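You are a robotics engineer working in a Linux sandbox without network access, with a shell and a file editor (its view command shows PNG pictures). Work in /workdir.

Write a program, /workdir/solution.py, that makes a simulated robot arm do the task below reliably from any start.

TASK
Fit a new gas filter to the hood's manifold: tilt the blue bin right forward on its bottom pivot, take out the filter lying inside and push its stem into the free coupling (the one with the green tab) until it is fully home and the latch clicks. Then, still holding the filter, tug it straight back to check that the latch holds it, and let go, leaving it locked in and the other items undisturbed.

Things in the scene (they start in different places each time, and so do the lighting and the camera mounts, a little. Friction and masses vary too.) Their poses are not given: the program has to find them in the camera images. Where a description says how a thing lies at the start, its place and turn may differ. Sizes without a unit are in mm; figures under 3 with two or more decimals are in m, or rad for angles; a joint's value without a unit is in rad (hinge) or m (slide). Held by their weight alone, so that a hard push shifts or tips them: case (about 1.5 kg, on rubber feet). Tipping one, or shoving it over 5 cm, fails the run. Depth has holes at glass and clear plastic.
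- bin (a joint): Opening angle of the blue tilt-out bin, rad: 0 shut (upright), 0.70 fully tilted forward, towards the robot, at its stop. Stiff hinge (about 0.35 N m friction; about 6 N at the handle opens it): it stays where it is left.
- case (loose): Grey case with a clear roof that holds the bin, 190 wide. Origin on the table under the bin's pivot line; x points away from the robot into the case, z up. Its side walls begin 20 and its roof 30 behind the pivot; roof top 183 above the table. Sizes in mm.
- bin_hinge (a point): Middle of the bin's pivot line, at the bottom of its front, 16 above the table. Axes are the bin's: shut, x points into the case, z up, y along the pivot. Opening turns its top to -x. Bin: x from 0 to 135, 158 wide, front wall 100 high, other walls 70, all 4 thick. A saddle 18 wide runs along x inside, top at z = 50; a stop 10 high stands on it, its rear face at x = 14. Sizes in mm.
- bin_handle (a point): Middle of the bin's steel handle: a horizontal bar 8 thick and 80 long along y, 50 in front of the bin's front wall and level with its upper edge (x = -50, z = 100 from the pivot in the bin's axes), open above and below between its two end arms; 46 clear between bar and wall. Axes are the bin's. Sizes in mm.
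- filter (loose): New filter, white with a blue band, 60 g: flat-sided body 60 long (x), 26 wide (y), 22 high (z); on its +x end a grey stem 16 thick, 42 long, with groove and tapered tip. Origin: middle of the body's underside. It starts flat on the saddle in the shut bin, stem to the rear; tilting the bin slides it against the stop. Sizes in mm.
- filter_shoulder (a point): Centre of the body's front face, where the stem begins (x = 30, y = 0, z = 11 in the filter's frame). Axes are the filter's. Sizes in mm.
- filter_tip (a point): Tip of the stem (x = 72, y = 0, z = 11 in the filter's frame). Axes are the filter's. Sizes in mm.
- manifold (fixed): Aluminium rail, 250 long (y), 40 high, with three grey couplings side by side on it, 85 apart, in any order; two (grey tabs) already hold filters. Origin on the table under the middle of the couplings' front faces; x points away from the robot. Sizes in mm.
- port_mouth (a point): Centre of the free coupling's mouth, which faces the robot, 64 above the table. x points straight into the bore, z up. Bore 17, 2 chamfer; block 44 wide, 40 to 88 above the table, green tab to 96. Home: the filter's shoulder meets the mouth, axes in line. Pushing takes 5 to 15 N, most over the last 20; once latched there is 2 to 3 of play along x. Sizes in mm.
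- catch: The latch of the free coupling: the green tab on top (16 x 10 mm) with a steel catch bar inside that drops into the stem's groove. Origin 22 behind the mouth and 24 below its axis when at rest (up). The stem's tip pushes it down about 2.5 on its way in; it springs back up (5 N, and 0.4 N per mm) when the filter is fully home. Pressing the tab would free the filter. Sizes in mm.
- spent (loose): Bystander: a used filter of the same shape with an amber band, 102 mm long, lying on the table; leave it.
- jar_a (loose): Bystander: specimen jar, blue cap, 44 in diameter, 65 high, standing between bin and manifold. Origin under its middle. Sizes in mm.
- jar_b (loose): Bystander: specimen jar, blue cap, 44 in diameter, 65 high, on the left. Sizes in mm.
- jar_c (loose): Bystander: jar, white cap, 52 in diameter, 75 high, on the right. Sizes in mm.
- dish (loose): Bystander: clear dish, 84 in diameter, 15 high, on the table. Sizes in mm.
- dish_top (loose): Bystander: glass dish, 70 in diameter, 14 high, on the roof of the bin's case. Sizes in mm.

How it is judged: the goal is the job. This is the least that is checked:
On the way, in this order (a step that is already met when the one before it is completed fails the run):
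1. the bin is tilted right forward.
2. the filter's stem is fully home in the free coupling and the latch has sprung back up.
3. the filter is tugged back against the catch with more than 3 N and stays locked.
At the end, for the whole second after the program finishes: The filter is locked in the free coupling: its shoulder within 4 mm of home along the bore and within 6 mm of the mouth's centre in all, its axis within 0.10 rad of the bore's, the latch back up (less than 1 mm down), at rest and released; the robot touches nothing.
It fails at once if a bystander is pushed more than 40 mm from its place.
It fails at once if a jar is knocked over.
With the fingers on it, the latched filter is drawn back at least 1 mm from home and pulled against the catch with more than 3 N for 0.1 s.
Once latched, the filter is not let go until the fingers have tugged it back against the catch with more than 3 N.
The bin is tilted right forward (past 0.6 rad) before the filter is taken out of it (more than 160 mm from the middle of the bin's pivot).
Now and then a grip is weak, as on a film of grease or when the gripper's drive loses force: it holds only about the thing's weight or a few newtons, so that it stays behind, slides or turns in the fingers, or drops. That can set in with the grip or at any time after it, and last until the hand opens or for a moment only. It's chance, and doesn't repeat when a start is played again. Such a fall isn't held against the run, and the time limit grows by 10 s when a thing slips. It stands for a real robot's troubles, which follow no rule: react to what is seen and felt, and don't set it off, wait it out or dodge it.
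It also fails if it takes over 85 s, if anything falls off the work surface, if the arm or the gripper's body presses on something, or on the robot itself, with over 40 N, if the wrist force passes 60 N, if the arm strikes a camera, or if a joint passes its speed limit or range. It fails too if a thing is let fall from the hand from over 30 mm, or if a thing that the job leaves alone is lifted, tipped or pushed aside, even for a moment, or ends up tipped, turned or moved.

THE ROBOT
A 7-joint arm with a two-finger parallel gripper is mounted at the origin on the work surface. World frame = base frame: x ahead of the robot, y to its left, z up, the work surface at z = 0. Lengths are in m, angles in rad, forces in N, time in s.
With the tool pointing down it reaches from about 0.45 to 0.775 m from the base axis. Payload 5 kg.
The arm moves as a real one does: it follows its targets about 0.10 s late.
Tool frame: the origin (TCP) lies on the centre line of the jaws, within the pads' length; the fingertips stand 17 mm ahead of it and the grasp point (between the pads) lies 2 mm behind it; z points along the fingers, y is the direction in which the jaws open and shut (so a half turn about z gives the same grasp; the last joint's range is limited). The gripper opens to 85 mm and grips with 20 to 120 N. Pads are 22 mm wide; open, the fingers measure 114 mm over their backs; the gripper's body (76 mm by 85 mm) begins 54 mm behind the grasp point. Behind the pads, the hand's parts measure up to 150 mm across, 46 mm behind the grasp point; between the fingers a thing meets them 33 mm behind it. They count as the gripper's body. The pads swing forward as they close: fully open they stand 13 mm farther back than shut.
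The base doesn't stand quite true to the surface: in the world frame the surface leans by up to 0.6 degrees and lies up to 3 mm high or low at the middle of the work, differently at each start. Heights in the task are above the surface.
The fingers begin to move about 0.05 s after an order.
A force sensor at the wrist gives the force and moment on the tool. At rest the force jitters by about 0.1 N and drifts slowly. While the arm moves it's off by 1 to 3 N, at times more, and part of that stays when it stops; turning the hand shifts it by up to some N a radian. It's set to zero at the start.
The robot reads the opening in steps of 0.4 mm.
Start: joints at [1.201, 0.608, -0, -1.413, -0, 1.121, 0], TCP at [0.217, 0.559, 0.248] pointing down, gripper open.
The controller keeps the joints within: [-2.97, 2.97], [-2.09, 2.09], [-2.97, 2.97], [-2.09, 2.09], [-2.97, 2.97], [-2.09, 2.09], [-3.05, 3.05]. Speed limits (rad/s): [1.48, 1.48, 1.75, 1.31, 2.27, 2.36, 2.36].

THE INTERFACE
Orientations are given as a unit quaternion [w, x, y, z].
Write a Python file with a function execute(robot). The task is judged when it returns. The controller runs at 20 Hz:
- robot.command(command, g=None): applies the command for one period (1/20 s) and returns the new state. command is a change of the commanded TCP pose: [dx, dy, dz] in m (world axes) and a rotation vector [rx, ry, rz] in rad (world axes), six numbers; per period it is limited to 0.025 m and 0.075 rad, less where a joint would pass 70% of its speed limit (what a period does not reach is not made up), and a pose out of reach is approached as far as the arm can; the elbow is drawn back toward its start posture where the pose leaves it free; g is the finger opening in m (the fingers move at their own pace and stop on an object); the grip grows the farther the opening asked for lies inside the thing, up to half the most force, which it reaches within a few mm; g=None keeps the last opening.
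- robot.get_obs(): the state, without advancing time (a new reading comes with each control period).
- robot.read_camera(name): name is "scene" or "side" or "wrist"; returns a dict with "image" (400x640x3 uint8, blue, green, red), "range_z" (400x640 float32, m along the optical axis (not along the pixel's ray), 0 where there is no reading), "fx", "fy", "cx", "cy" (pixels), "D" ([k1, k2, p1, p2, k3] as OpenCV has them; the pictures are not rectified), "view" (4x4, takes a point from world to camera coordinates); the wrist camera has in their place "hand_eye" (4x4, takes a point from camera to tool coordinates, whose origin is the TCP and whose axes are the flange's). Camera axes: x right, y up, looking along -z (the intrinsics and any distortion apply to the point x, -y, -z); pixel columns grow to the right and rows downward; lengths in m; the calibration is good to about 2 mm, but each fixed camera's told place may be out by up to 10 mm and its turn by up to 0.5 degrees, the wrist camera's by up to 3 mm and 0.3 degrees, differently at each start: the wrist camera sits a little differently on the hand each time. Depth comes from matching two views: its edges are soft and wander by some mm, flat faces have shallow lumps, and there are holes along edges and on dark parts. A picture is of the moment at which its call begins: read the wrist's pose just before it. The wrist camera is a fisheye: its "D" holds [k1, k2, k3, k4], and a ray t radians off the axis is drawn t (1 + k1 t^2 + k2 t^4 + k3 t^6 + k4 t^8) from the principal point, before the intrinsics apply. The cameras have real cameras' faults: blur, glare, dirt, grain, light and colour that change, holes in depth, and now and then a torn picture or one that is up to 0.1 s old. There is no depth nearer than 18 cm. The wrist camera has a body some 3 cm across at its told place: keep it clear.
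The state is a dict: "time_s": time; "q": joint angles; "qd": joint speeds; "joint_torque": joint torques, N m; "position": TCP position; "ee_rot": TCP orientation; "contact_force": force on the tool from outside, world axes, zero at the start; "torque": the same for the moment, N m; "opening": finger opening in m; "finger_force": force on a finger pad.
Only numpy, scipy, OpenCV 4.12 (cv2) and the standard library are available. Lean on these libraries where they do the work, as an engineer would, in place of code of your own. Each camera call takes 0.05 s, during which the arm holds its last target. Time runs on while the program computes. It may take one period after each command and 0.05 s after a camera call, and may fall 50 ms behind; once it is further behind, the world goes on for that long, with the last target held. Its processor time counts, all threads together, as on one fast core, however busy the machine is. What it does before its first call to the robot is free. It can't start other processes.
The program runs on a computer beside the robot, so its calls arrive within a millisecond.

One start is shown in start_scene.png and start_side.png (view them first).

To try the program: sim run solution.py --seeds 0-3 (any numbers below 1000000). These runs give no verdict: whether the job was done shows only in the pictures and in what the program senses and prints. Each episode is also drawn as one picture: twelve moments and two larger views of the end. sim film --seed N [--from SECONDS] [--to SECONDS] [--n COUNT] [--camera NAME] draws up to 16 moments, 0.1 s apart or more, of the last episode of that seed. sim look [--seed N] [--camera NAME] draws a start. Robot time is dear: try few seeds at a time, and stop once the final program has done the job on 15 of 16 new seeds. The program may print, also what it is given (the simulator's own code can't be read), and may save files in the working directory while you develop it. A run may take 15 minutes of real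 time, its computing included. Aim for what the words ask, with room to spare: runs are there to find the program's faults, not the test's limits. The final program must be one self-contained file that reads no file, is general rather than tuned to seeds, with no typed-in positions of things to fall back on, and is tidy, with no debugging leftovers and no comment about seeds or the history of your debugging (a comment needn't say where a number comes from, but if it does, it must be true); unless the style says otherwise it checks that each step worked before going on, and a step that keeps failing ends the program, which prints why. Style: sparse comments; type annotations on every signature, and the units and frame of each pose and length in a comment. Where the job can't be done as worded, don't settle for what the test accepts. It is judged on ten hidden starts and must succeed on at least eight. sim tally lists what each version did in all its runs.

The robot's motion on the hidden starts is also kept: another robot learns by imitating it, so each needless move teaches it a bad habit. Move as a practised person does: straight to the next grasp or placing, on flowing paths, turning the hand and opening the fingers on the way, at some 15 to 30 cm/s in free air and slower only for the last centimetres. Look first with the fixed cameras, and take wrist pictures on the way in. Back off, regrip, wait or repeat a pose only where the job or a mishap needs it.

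View /workdir/start_scene.png

View /workdir/start_side.png

```bash
cd /workdir; ls -la; sim --help; sim run --help; nproc; python3 -V
```

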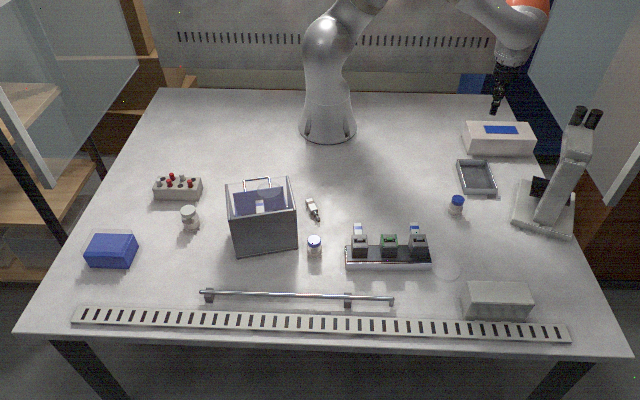

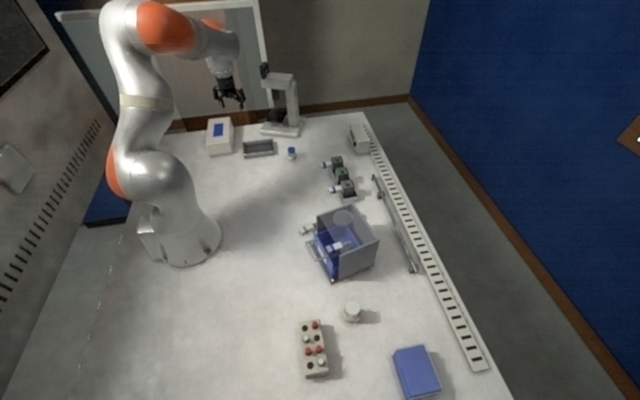

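```text
total 768
drwxr-xr-x  3 agent agent   4096 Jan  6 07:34 .
drwxr-xr-x 23 root  root    4096 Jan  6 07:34 ..
drwxr-xr-x  2 agent agent   4096 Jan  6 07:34 pics
-rw-r--r--  1 agent agent 479311 Jan  1  1970 start_scene.png
-rw-r--r--  1 agent agent 288105 Jan  1  1970 start_side.png
usage: sim [-h] {run,look,film,tally} ...

positional arguments:
  {run,look,film,tally}

options:
  -h, --help            show this help message and exit
usage: sim run [-h] [--seeds SEEDS] [--film] program

positional arguments:
  program

options:
  -h, --help     show this help message and exit
  --seeds SEEDS
  --film
4
Python 3.13.15
```

```bash
cd /workdir; mkdir -p data; cat > probe.py <<'E'
import pickle,numpy as np,os,time
def execute(robot):
    o=robot.get_obs()
    d={n:robot.read_camera(n) for n in ("scene","side","wrist")}
    d['obs']=o
    k=len(os.listdir('data'))
    pickle.dump(d,open(f'data/s{k}.pkl','wb'))
    print(o)
    for n in ("scene","side","wrist"):
        print(n,{a:b for a,b in d[n].items() if a not in('image','range_z')})
E
time sim run probe.py --seeds 0; ls data pics; sim look --help; sim film --help; python3 -c "import matplotlib" ; python3 -c "import cv2,scipy;print(cv2.__version__)"
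```

```text
seed 0: ran (1.45 s)
  peaks (forces smoothed over 0.04 s; joint_speed as a share of its limit): {'wrist_N': 0.03, 'joint_speed': 0.0}
  printed:
    {'time_s': 0.0, 'q': array([ 1.20099829e+00,  6.07799075e-01,  3.32193703e-06, -1.41319890e+00,
           -1.24101380e-07,  1.12059471e+00,  3.37418064e-06]), 'qd': array([-1.61264901e-03, -6.63999613e-04, -1.64966778e-03, -4.15113273e-04,
            1.15301393e-03,  1.77277214e-03,  2.93684607e-05]), 'joint_torque': array([-1.41848380e-01, -5.83193352e+01, -5.56081605e-01,  2.38211772e+01,
           -6.43687048e-01,  8.28419709e-03,  5.63630609e-03]), 'position': array([0.21685091, 0.55943138, 0.24832205]), 'ee_rot': array([-7.28686352e-07,  8.25053842e-01,  5.65054120e-01, -5.15778401e-07]), 'contact_force': array([0., 0., 0.]), 'torque': array([-0.00294334, -0.00190386, -0.00442725]), 'finger_force': 0.0, 'opening': 0.085352}
    scene {'fx': 429.12, 'fy': 429.12, 'cx': 319.39, 'cy': 197.935, 'D': array([0., 0., 0., 0., 0.]), 'view': array([[-0.05540955,  0.99836022,  0.01437558,  0.02647471],
           [-0.72037427, -0.04994232,  0.69178514,  0.30616625],
           [ 0.69136871,  0.0279757 ,  0.7219603 , -1.7715205 ],
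           [ 0.        ,  0.        ,  0.        ,  1.        ]])}
    side {'fx': 291.4111111111111, 'fy': 291.23333333333335, 'cx': 320.6222222222222, 'cy': 203.5888888888889, 'D': array([0., 0., 0., 0., 0.]), 'view': array([[ 9.79992600e-01, -1.99033201e-01,  5.37603854e-04,
            -5.55168585e-01],
           [ 1.46410742e-01,  7.22716472e-01,  6.75458952e-01,
            -1.58748387e-01],
           [-1.34827292e-01, -6.61866063e-01,  7.37397393e-01,
            -1.16418602e+00],
           [ 0.00000000e+00,  0.00000000e+00,  0.00000000e+00,
             1.00000000e+00]])}
    wrist {'fx': 213.92, 'fy': 214.28, 'cx': 329.58, 'cy': 201.54, 'D': array([-0.01853, -0.00717,  0.00155, -0.00011]), 'hand_eye': array([[-1.27087705e-03,  9.59849141e-01,  2.80513836e-01,
             7.04601298e-02],
           [ 9.99999184e-01,  1.18428719e-03,  4.78190228e-04,
             2.18151521e-02],
           [ 1.26781538e-04,  2.80514215e-01, -9.59849863e-01,
            -1.25898982e-01],
           [ 0.00000000e+00,  0.00000000e+00,  0.00000000e+00,
             1.00000000e+00]])}
1 run
data:
s0.pkl

pics:
usage: sim look [-h] [--seed SEED] [--camera CAMERA]

options:
  -h, --help       show this help message and exit
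  --seed SEED
  --camera CAMERA
usage: sim film [-h] [--seed SEED] [--from START] [--to STOP] [--n N]
                [--camera CAMERA]

options:
  -h, --help       show this help message and exit
  --seed SEED
  --from START
  --to STOP
  --n N
  --camera CAMERA
4.12.0

real	0m3.195s
user	0m0.020s
sys	0m0.008s
Traceback (most recent call last):
  File "<string>", line 1, in <module>
    import matplotlib
ModuleNotFoundError: No module named 'matplotlib'
```

```bash
cd /workdir; sed -i '/print(o)/,$d' probe.py; sim run probe.py --seeds 1-7 | tail -3; ls data pics; cat > v.py <<'E'
import pickle,numpy as np,cv2,sys
def load(k): return pickle.load(open(f'data/s{k}.pkl','rb'))
def cloud(c):
    h,w=c['range_z'].shape
    u,v=np.meshgrid(np.arange(w),np.arange(h)); z=c['range_z']
    P=np.stack([(u-c['cx'])/c['fx']*z,-(v-c['cy'])/c['fy']*z,-z],-1)
    T=np.linalg.inv(c['view']); return P@T[:3,:3].T+T[:3,3]
if __name__=='__main__':
    ims=[]
    for k in range(8):
        d=load(k); print(np.linalg.inv(d['scene']['view'])[:3,3],np.linalg.inv(d['side']['view'])[:3,3],d['scene']['D'],d['wrist']['hand_eye'][:3,3])
        ims.append(cv2.resize(d['scene']['image'][140:320,170:490],None,fx=2.5,fy=2.5,interpolation=cv2.INTER_CUBIC))
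    cv2.imwrite('a.png',np.vstack([np.hstack(ims[i:i+2]) for i in range(0,8,2)]))
    d=load(0); rows=[]
    for n in('scene','side'):
        P=cloud(d[n]); z=np.clip(P[...,2]/0.2*255+20,0,255).astype(np.uint8); z=cv2.applyColorMap(z,cv2.COLORMAP_TURBO); z[d[n]['range_z']==0]=0
        s=(slice(140,320),slice(170,490)) if n=='scene' else (slice(130,310),slice(170,490))
        rows.append(cv2.resize(np.hstack([d[n]['image'][s],z[s]]),None,fx=3,fy=3,interpolation=cv2.INTER_NEAREST))
    cv2.imwrite('b.png',np.vstack(rows)); cv2.imwrite('c.png',d['wrist']['image'])
E
python3 v.py
```

View /workdir/a.png

View /workdir/b.png

View /workdir/c.png

```text
seed 7: ran (1.45 s)
  peaks (forces smoothed over 0.04 s; joint_speed as a share of its limit): {'wrist_N': 0.04, 'joint_speed': 0.0}
7 run
data:
s0.pkl
s1.pkl
s2.pkl
s3.pkl
s4.pkl
s5.pkl
s6.pkl
s7.pkl

pics:
[1.44679508 0.03841888 1.06678562] [ 0.41033953 -0.76630212  0.96599421] [0. 0. 0. 0. 0.] [ 0.07046013  0.02181515 -0.12589898]
[1.46756849 0.06482999 1.04842349] [ 0.43048797 -0.77454145  1.00303974] [0. 0. 0. 0. 0.] [ 0.07046085  0.02181479 -0.12590043]
[1.45472758 0.03617395 1.05411266] [ 0.38003067 -0.73600833  0.96393429] [0. 0. 0. 0. 0.] [ 0.07045925  0.02181683 -0.12589976]
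[1.46219085 0.04786792 1.04627427] [ 0.40589126 -0.74808342  1.00040115] [0. 0. 0. 0. 0.] [ 0.07045836  0.02182025 -0.125904  ]
[1.45997684 0.02241217 1.01577859] [ 0.41764536 -0.74612218  0.98496175] [0. 0. 0. 0. 0.] [ 0.0704601   0.02181596 -0.12590055]
[1.45514835 0.02494437 1.04897817] [ 0.38980327 -0.75807849  0.98241762] [0. 0. 0. 0. 0.] [ 0.07045824  0.02181987 -0.12590287]
[1.45700902 0.03836117 1.05255752] [ 0.41574475 -0.75682627  0.986322  ] [0. 0. 0. 0. 0.] [ 0.07045989  0.021816   -0.12589999]
[1.43304821 0.02386887 1.02939288] [ 0.38685889 -0.77034461  0.98411979] [0. 0. 0. 0. 0.] [ 0.07046057  0.02181512 -0.12590026]
```

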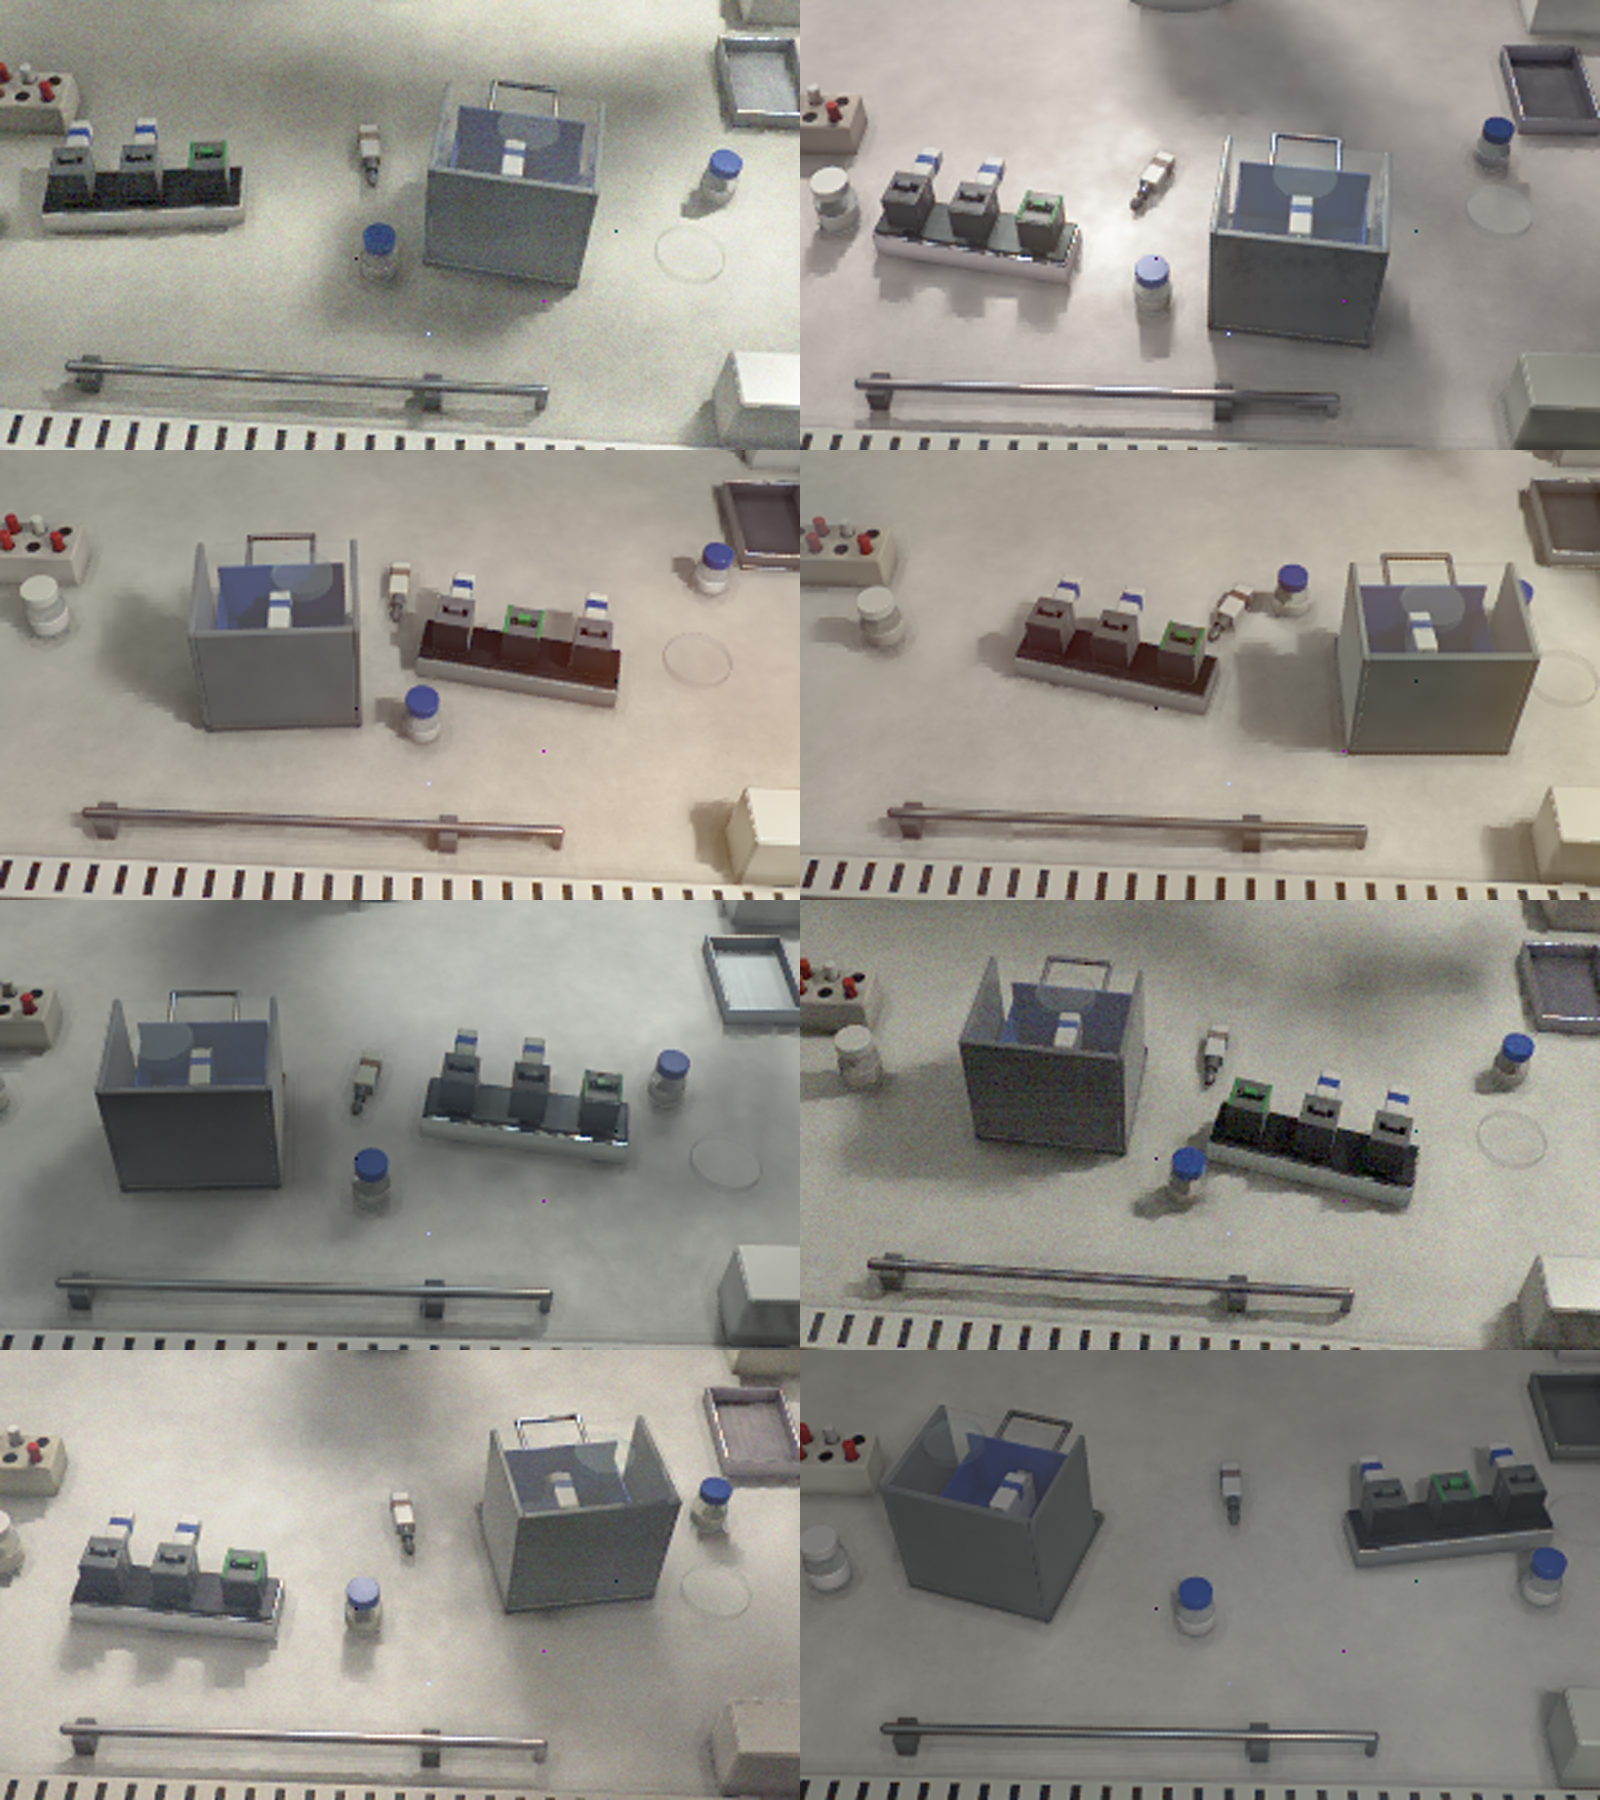

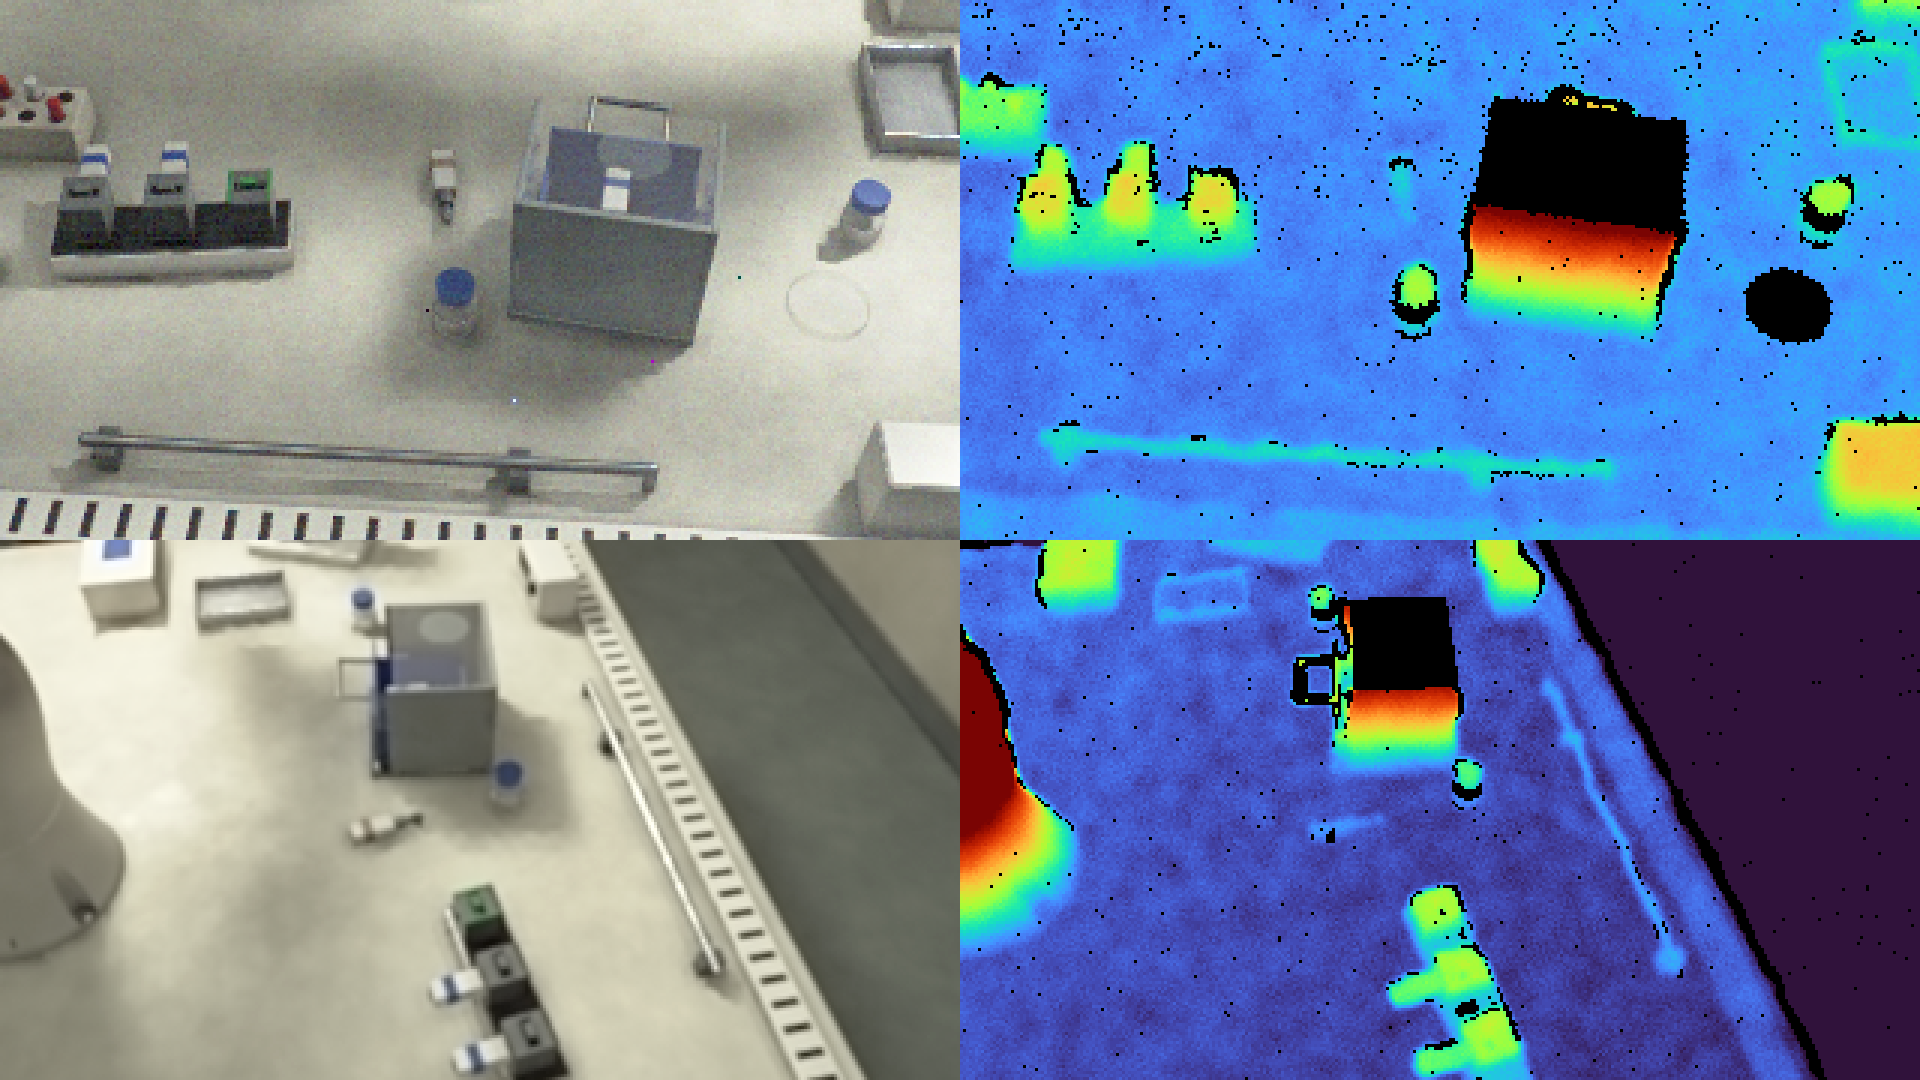

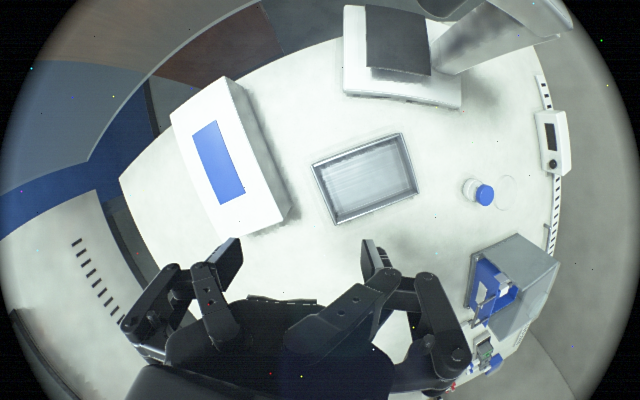

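```bash
cd /workdir; cat > v2.py <<'E'
from v import *
ims=[]
for k in range(8):
    d=load(k); im=np.zeros((400,900,3),np.uint8)
    for n,col in(('scene',0),('side',1)):
        P=cloud(d[n])[d[n]['range_z']>0]
        m=(P[:,0]>.3)&(P[:,0]<.9)&(abs(P[:,1])<.45); Q=P[m]
        T=Q[abs(Q[:,2])<.025]
        for i in range(4):
            c=np.linalg.lstsq(np.c_[T[:,:2],np.ones(len(T))],T[:,2],rcond=None)[0]; r=T[:,2]-T[:,:2]@c[:2]-c[2]; T=T[abs(r)<2.5*r.std()]
        print(k,n,c.round(4),r.std().round(4),(c@[.6,0,1]).round(4))
        h=Q[:,2]-Q[:,:2]@c[:2]-c[2]
        o=np.argsort(h); Q=Q[o];h=h[o]; m=(h>.012)&(h<.2)
        C=cv2.applyColorMap((h[m]/.2*255).astype(np.uint8)[:,None],cv2.COLORMAP_TURBO)[:,0]
        for p,cc in zip(Q[m],C): cv2.circle(im,(int((.45-p[1])*1000),int((.85-p[0])*1000)),1,cc.tolist(),-1)
    for x in range(50,400,100): im[x,::4]=128
    ims.append(im)
cv2.imwrite('a.png',np.vstack([np.hstack(ims[i:i+2]) for i in range(0,8,2)]))
q=load(0)['obs']['q']
print(.42*np.sin(q[1])+.4*np.sin(q[1]-q[3]), .36+.42*np.cos(q[1])+.4*np.cos(q[1]-q[3])-.2483)
E
python3 v2.py
```

View /workdir/a.png

```text
0 scene [-0.002   0.0091  0.02  ] 0.003 0.0188
0 side [-0.0043  0.01    0.0024] 0.003 -0.0002
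1 scene [-0.0046 -0.0012  0.0199] 0.0038 0.0171
1 side [-0.0068  0.0022  0.0073] 0.0033 0.0032
2 scene [ 0.0195  0.0002 -0.0226] 0.0047 -0.0109
2 side [ 0.0128 -0.0045 -0.0163] 0.0029 -0.0086
3 scene [ 0.008   0.0147 -0.0073] 0.0046 -0.0025
3 side [ 0.0097  0.0111 -0.0088] 0.0028 -0.0029
4 scene [-0.0041  0.0033 -0.0041] 0.0043 -0.0065
4 side [-0.0096 -0.0018  0.0053] 0.0031 -0.0005
5 scene [0.0024 0.0051 0.0022] 0.0043 0.0037
5 side [0.0041 0.0147 0.0009] 0.0031 0.0033
6 scene [0.0004 0.0042 0.0033] 0.0041 0.0035
6 side [0.0015 0.0024 0.0024] 0.0028 0.0033
7 scene [0.009  0.0095 0.0041] 0.0042 0.0095
7 side [0.0043 0.0094 0.0008] 0.0031 0.0034
0.5999898283090097 0.28242204708828034
```

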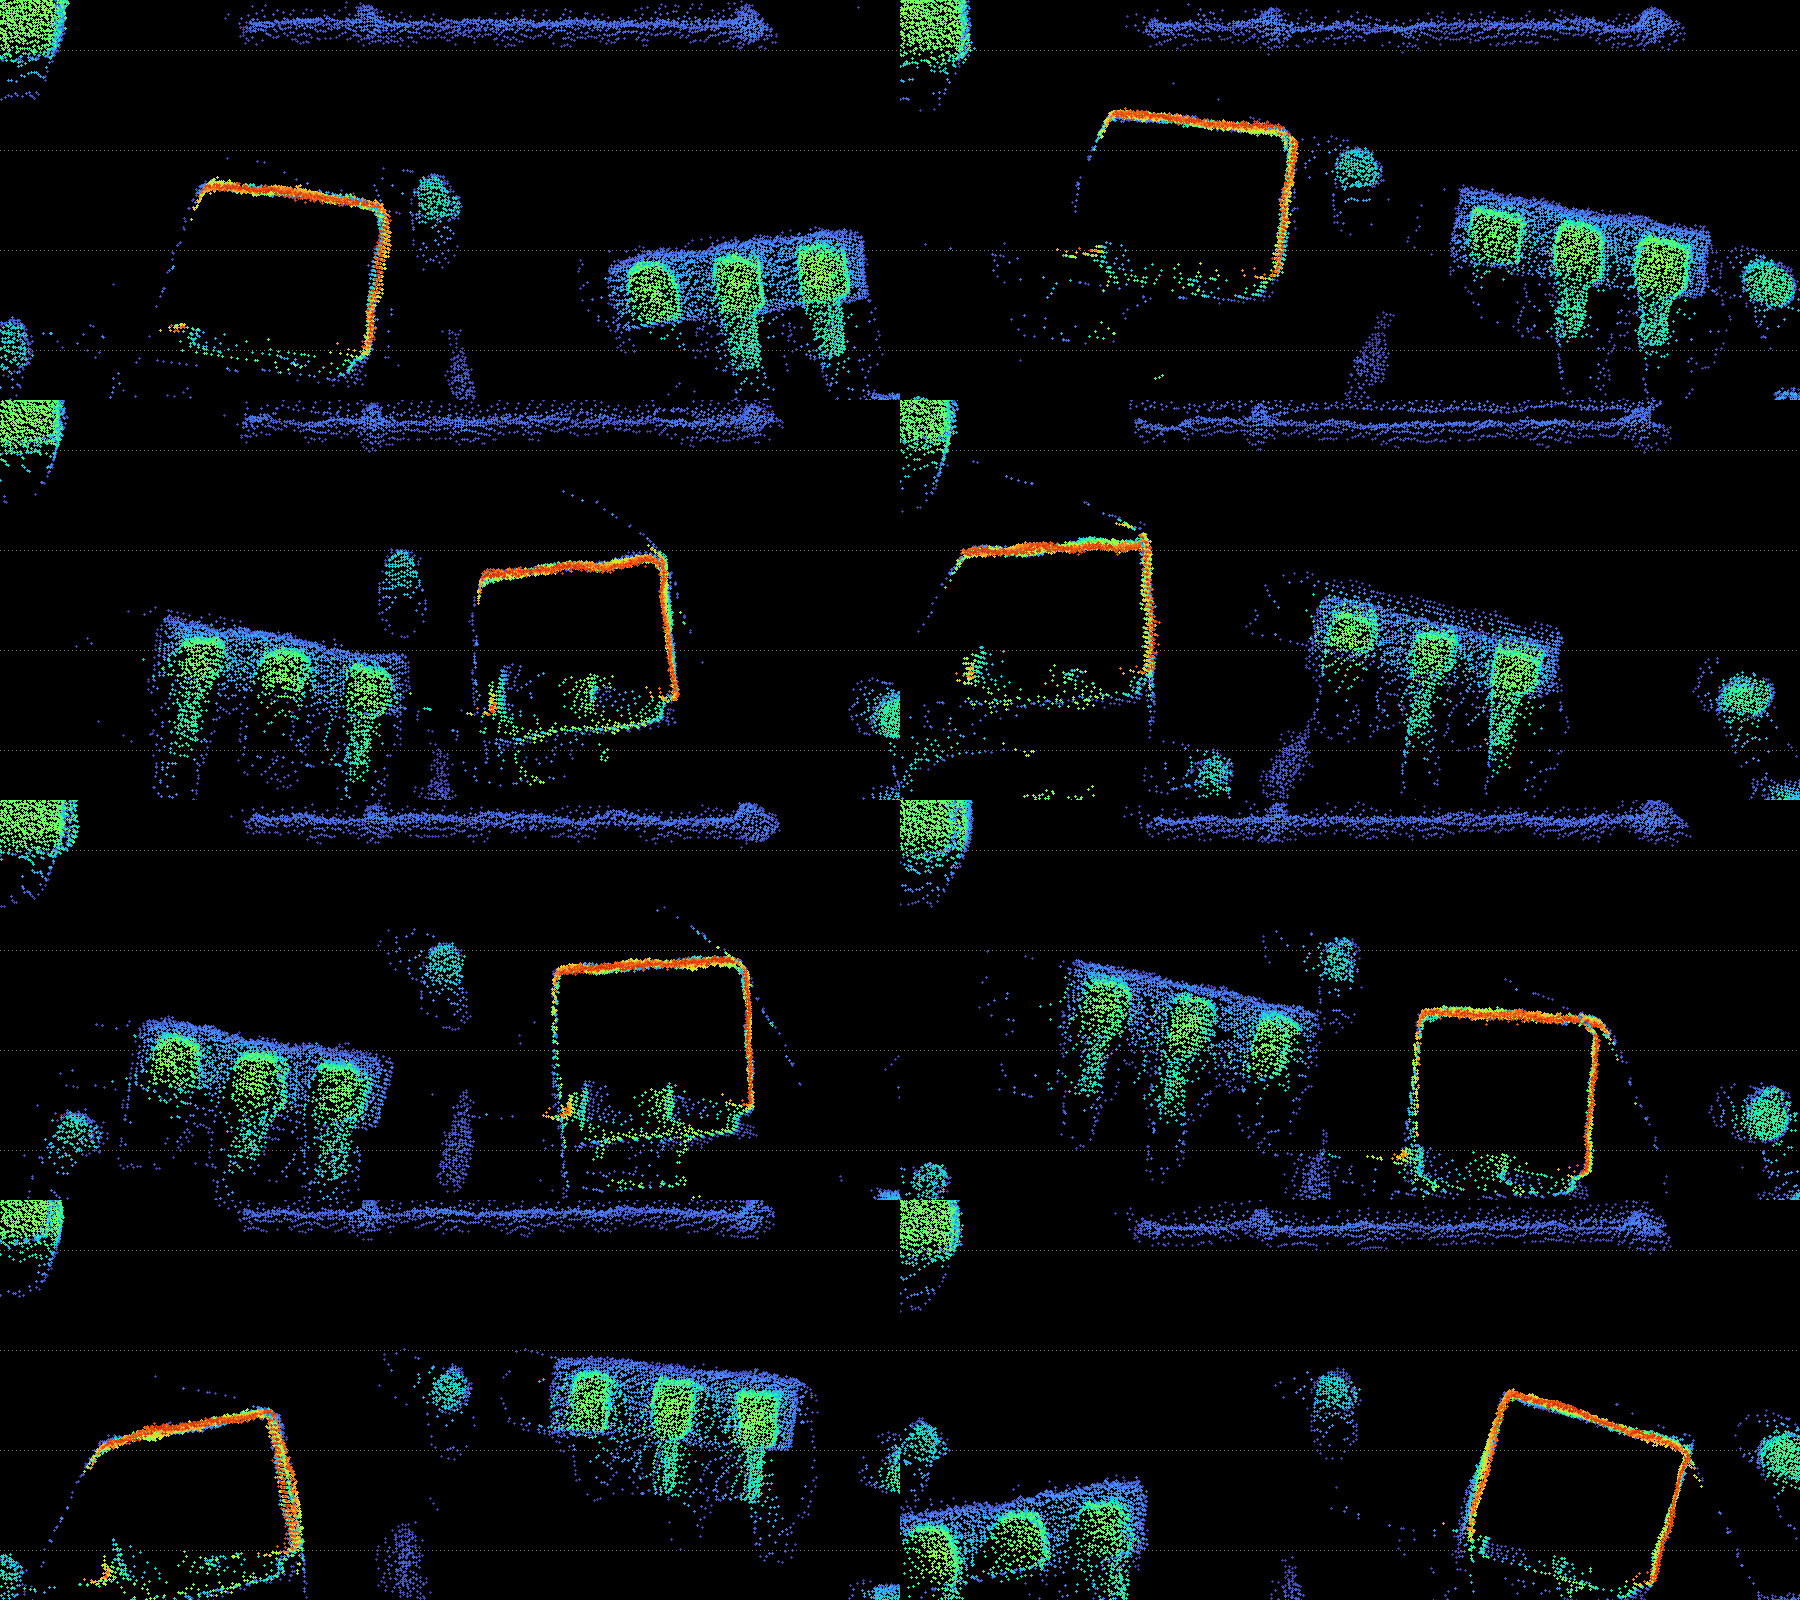

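```bash
cd /workdir; cat > core.py <<'E'
import numpy as np, cv2
from scipy.optimize import least_squares
from scipy.spatial.transform import Rotation as Rot
from scipy.interpolate import CubicSpline
def frame(x,y,z,yaw=0,pitch=0,roll=0):
    T=np.eye(4);T[:3,:3]=Rot.from_euler('ZYX',[yaw,pitch,roll]).as_matrix();T[:3,3]=x,y,z;return T
def apply(T,P): return P@T[:3,:3].T+T[:3,3]
def work_cloud(c):
    z=c['range_z'];v,u=np.nonzero(z);z=z[v,u]
    T=np.linalg.inv(c['view'])
    P=apply(T,np.c_[(u-c['cx'])/c['fx']*z,-(v-c['cy'])/c['fy']*z,-z])
    m=(P[:,0]>.3)&(P[:,0]<.8)&(abs(P[:,1])<.45);P=P[m];col=c['image'][v[m],u[m]].astype(float)
    A=np.c_[P[:,:2],np.ones(len(P))];k=abs(P[:,2]-np.median(P[:,2]))<.015
    for _ in range(3):
        pl=np.linalg.lstsq(A[k],P[k,2],rcond=None)[0];h=P[:,2]-A@pl;k=abs(h)<2.5*h[k].std()
    col/=np.median(col[k],axis=0)
    eye=T[:3,3]; P[:,:2]=eye[:2]+(P[:,:2]-eye[:2])*eye[2]/(eye[2]-.5*(pl@[.6,0,1]))
    P[:,2]=h
    return P,col
CELL=.004;X0=.3;Y0=-.48
def raster(P):
    g=np.zeros((140,240),np.float32);ij=((P[:,:2]-[X0,Y0])/CELL).astype(int);g[ij[:,0],ij[:,1]]=1;return g
def best_match(grid,boxes):
    n=45;a=(np.arange(-n,n+1))*CELL;X,Y=np.meshgrid(a,a,indexing='ij');best=(-1e9,)
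    g=cv2.copyMakeBorder(grid,n,n,n,n,cv2.BORDER_CONSTANT)
    for yaw in np.arange(-.7,.71,.035):
        x=X*np.cos(yaw)+Y*np.sin(yaw);y=-X*np.sin(yaw)+Y*np.cos(yaw);t=np.zeros(X.shape,np.float32)
        for x0,x1,y0,y1,w in boxes: t[(x>=x0)&(x<=x1)&(y>=y0)&(y<=y1)]=w
        _,s,_,(j,i)=cv2.minMaxLoc(cv2.matchTemplate(g,t,cv2.TM_CCORR))
        if s>best[0]:best=(s,X0+(i+.5)*CELL,Y0+(j+.5)*CELL,yaw)
    return best
BACK=.17
def survey(shots):
    cl=[work_cloud(c) for c in shots];P=np.vstack([c[0] for c in cl]);col=np.vstack([c[1] for c in cl])
    W=P[(P[:,2]>.115)&(P[:,2]<.175)]
    s,*c=best_match(raster(W),[(BACK-.006,BACK+.006,-.095,.095,1),(.02,BACK,-.101,-.089,1),(.02,BACK,.089,.101,1)])
    def res(p):
        Q=apply(np.linalg.inv(frame(p[0],p[1],0,p[2])),W);return np.minimum(abs(Q[:,0]-BACK),abs(abs(Q[:,1])-.095))
    c=least_squares(res,c,loss='cauchy',f_scale=.004).x
    Q=apply(np.linalg.inv(frame(c[0],c[1],0,c[2])),P)
    out=~((Q[:,0]>-.08)&(Q[:,0]<BACK+.02)&(abs(Q[:,1])<.115))
    top=out&(P[:,2]>.077)&(P[:,2]<.105)
    s2,*m=best_match(raster(P[top]),[(-.012,.062,-.12,.12,-.5)]+[(0,.05,y-.022,y+.022,1) for y in(-.085,0,.085)])
    Q=apply(np.linalg.inv(frame(m[0],m[1],0,m[2])),P);green=[];fil=[]
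    for y in(-.085,0,.085):
        k=(abs(Q[:,1]-y)<.03)&(Q[:,0]>-.01)&(Q[:,0]<.06)&(Q[:,2]>.06)
        g=(col[k,1]-np.maximum(col[k,0],col[k,2]))/(col[k].sum(1)+.3);green.append(np.percentile(g,90))
        fil.append(((abs(Q[:,1]-y)<.013)&(Q[:,0]>-.055)&(Q[:,0]<-.02)&(Q[:,2]>.06)&(Q[:,2]<.09)).sum())
    return c,np.array(m),int(np.argmax(green)),(s,s2,np.round(green,3),fil)
DOWN=frame(0,0,0,0,0,np.pi)
def tool(p): return frame(*p)@DOWN
def pose_of(o):
    T=np.eye(4);T[:3,:3]=Rot.from_quat(o['ee_rot'],scalar_first=True).as_matrix();T[:3,3]=o['position'];return T
def vec(T): return np.r_[T[:3,3],Rot.from_matrix((T@DOWN)[:3,:3]).as_euler('ZYX')]
E
cat > t.py <<'E'
from core import *; from v import load; import time
for k in range(8):
    d=load(k);t=time.time();c,m,i,x=survey([d['scene'],d['side']]);print(k,c.round(3),np.hypot(*c[:2]).round(3),np.arctan2(c[1],c[0]).round(2),m.round(3),i,x,round(time.time()-t,2))
print(vec(pose_of(d['obs'])))
E
python3 t.py
cat core.py > p2.py; cat >> p2.py <<'E'
import pickle,os
def execute(robot):
    sh=[robot.read_camera(n) for n in('scene','side')];c,m,i,_=survey(sh)
    log=[];pics=[];st={'p':vec(pose_of(robot.get_obs()))}
    def go(q,T,g=None):
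        p0=st['p'].copy();n=int(T*20)
        for k in range(1,n+7):
            s=min(k/n,1);s=s*s*(3-2*s);p=p0+(np.array(q)-p0)*s
            d=np.r_[p[:3]-st['p'][:3],Rot.from_matrix(tool(p)[:3,:3]@tool(st['p'])[:3,:3].T).as_rotvec()]
            o=robot.command(d,g);st['p']=p;log.append((p,o))
    def snap():
        o=robot.get_obs();pics.append((o,robot.read_camera('wrist')));print((vec(pose_of(o))-st['p']).round(4),o['q'].round(2),o['contact_force'].round(1))
    C=frame(c[0],c[1],0,c[2]);M=frame(m[0],m[1],0,m[2])
    go([.48,.3,.27,.4,0,0],1.6,0.0);snap()
    go([*apply(C,np.array([-.04,0,.24])),c[2],-.1,0],2);snap()
    go([*apply(C,np.array([-.035,0,.17])),c[2],-.1,0],1);snap()
    go([*apply(C,np.array([-.06,0,.24])),c[2],0,0],1)
    go([*apply(M,np.array([-.13,(i-1)*.085,.24])),m[2],.1,0],2,.026);snap()
    go([*apply(M,np.array([-.11,(i-1)*.085,.14])),m[2],.33,0],1);snap()
    go([*apply(M,np.array([-.10,(i-1)*.085,.095])),m[2],.33,0],.7);snap()
    pickle.dump(dict(c=c,m=m,i=i,log=log,pics=pics),open(f'data/w{len([f for f in os.listdir("data") if f[0]=="w"])}.pkl','wb'))
E
```

```text
0 [ 0.48   0.18  -0.129] 0.513 0.36 [ 0.538 -0.294  0.105] 2 (209.00001525878906, 353.5, array([0.004, 0.004, 0.056]), [np.int64(114), np.int64(110), np.int64(1)]) 0.09
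1 [ 0.553  0.171 -0.11 ] 0.579 0.3 [ 0.574 -0.226 -0.175] 2 (213.99996948242188, 329.5, array([-0.008, -0.004,  0.023]), [np.int64(104), np.int64(97), np.int64(2)]) 0.08
2 [ 0.517 -0.135  0.097] 0.535 -0.25 [ 0.554  0.166 -0.21 ] 1 (188.99998474121094, 289.0, array([-0.014,  0.073, -0.009]), [np.int64(77), np.int64(2), np.int64(85)]) 0.08
3 [0.532 0.291 0.036] 0.607 0.5 [ 0.574 -0.078 -0.245] 2 (206.0, 318.99993896484375, array([-0.001, -0.002,  0.048]), [np.int64(86), np.int64(74), np.int64(3)]) 0.07
4 [ 0.518 -0.209  0.049] 0.559 -0.38 [ 0.55   0.194 -0.21 ] 2 (217.0, 285.9999694824219, array([0.001, 0.004, 0.038]), [np.int64(53), np.int64(58), np.int64(0)]) 0.07
5 [ 0.463 -0.141 -0.059] 0.484 -0.29 [ 0.602  0.166 -0.21 ] 0 (192.99998474121094, 287.0, array([0.079, 0.019, 0.009]), [np.int64(3), np.int64(74), np.int64(61)]) 0.07
6 [0.452 0.242 0.186] 0.513 0.49 [ 0.614 -0.222 -0.105] 2 (208.99996948242188, 316.0, array([-0.009, -0.007,  0.032]), [np.int64(99), np.int64(88), np.int64(0)]) 0.07
7 [ 0.464 -0.199 -0.302] 0.505 -0.41 [0.482 0.326 0.14 ] 1 (233.0, 281.5, array([-0.012,  0.063, -0.007]), [np.int64(71), np.int64(0), np.int64(60)]) 0.07
[2.16850899e-01 5.59428177e-01 2.48319053e-01 1.20099894e+00
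 9.16668306e-06 1.07325835e-06]
```

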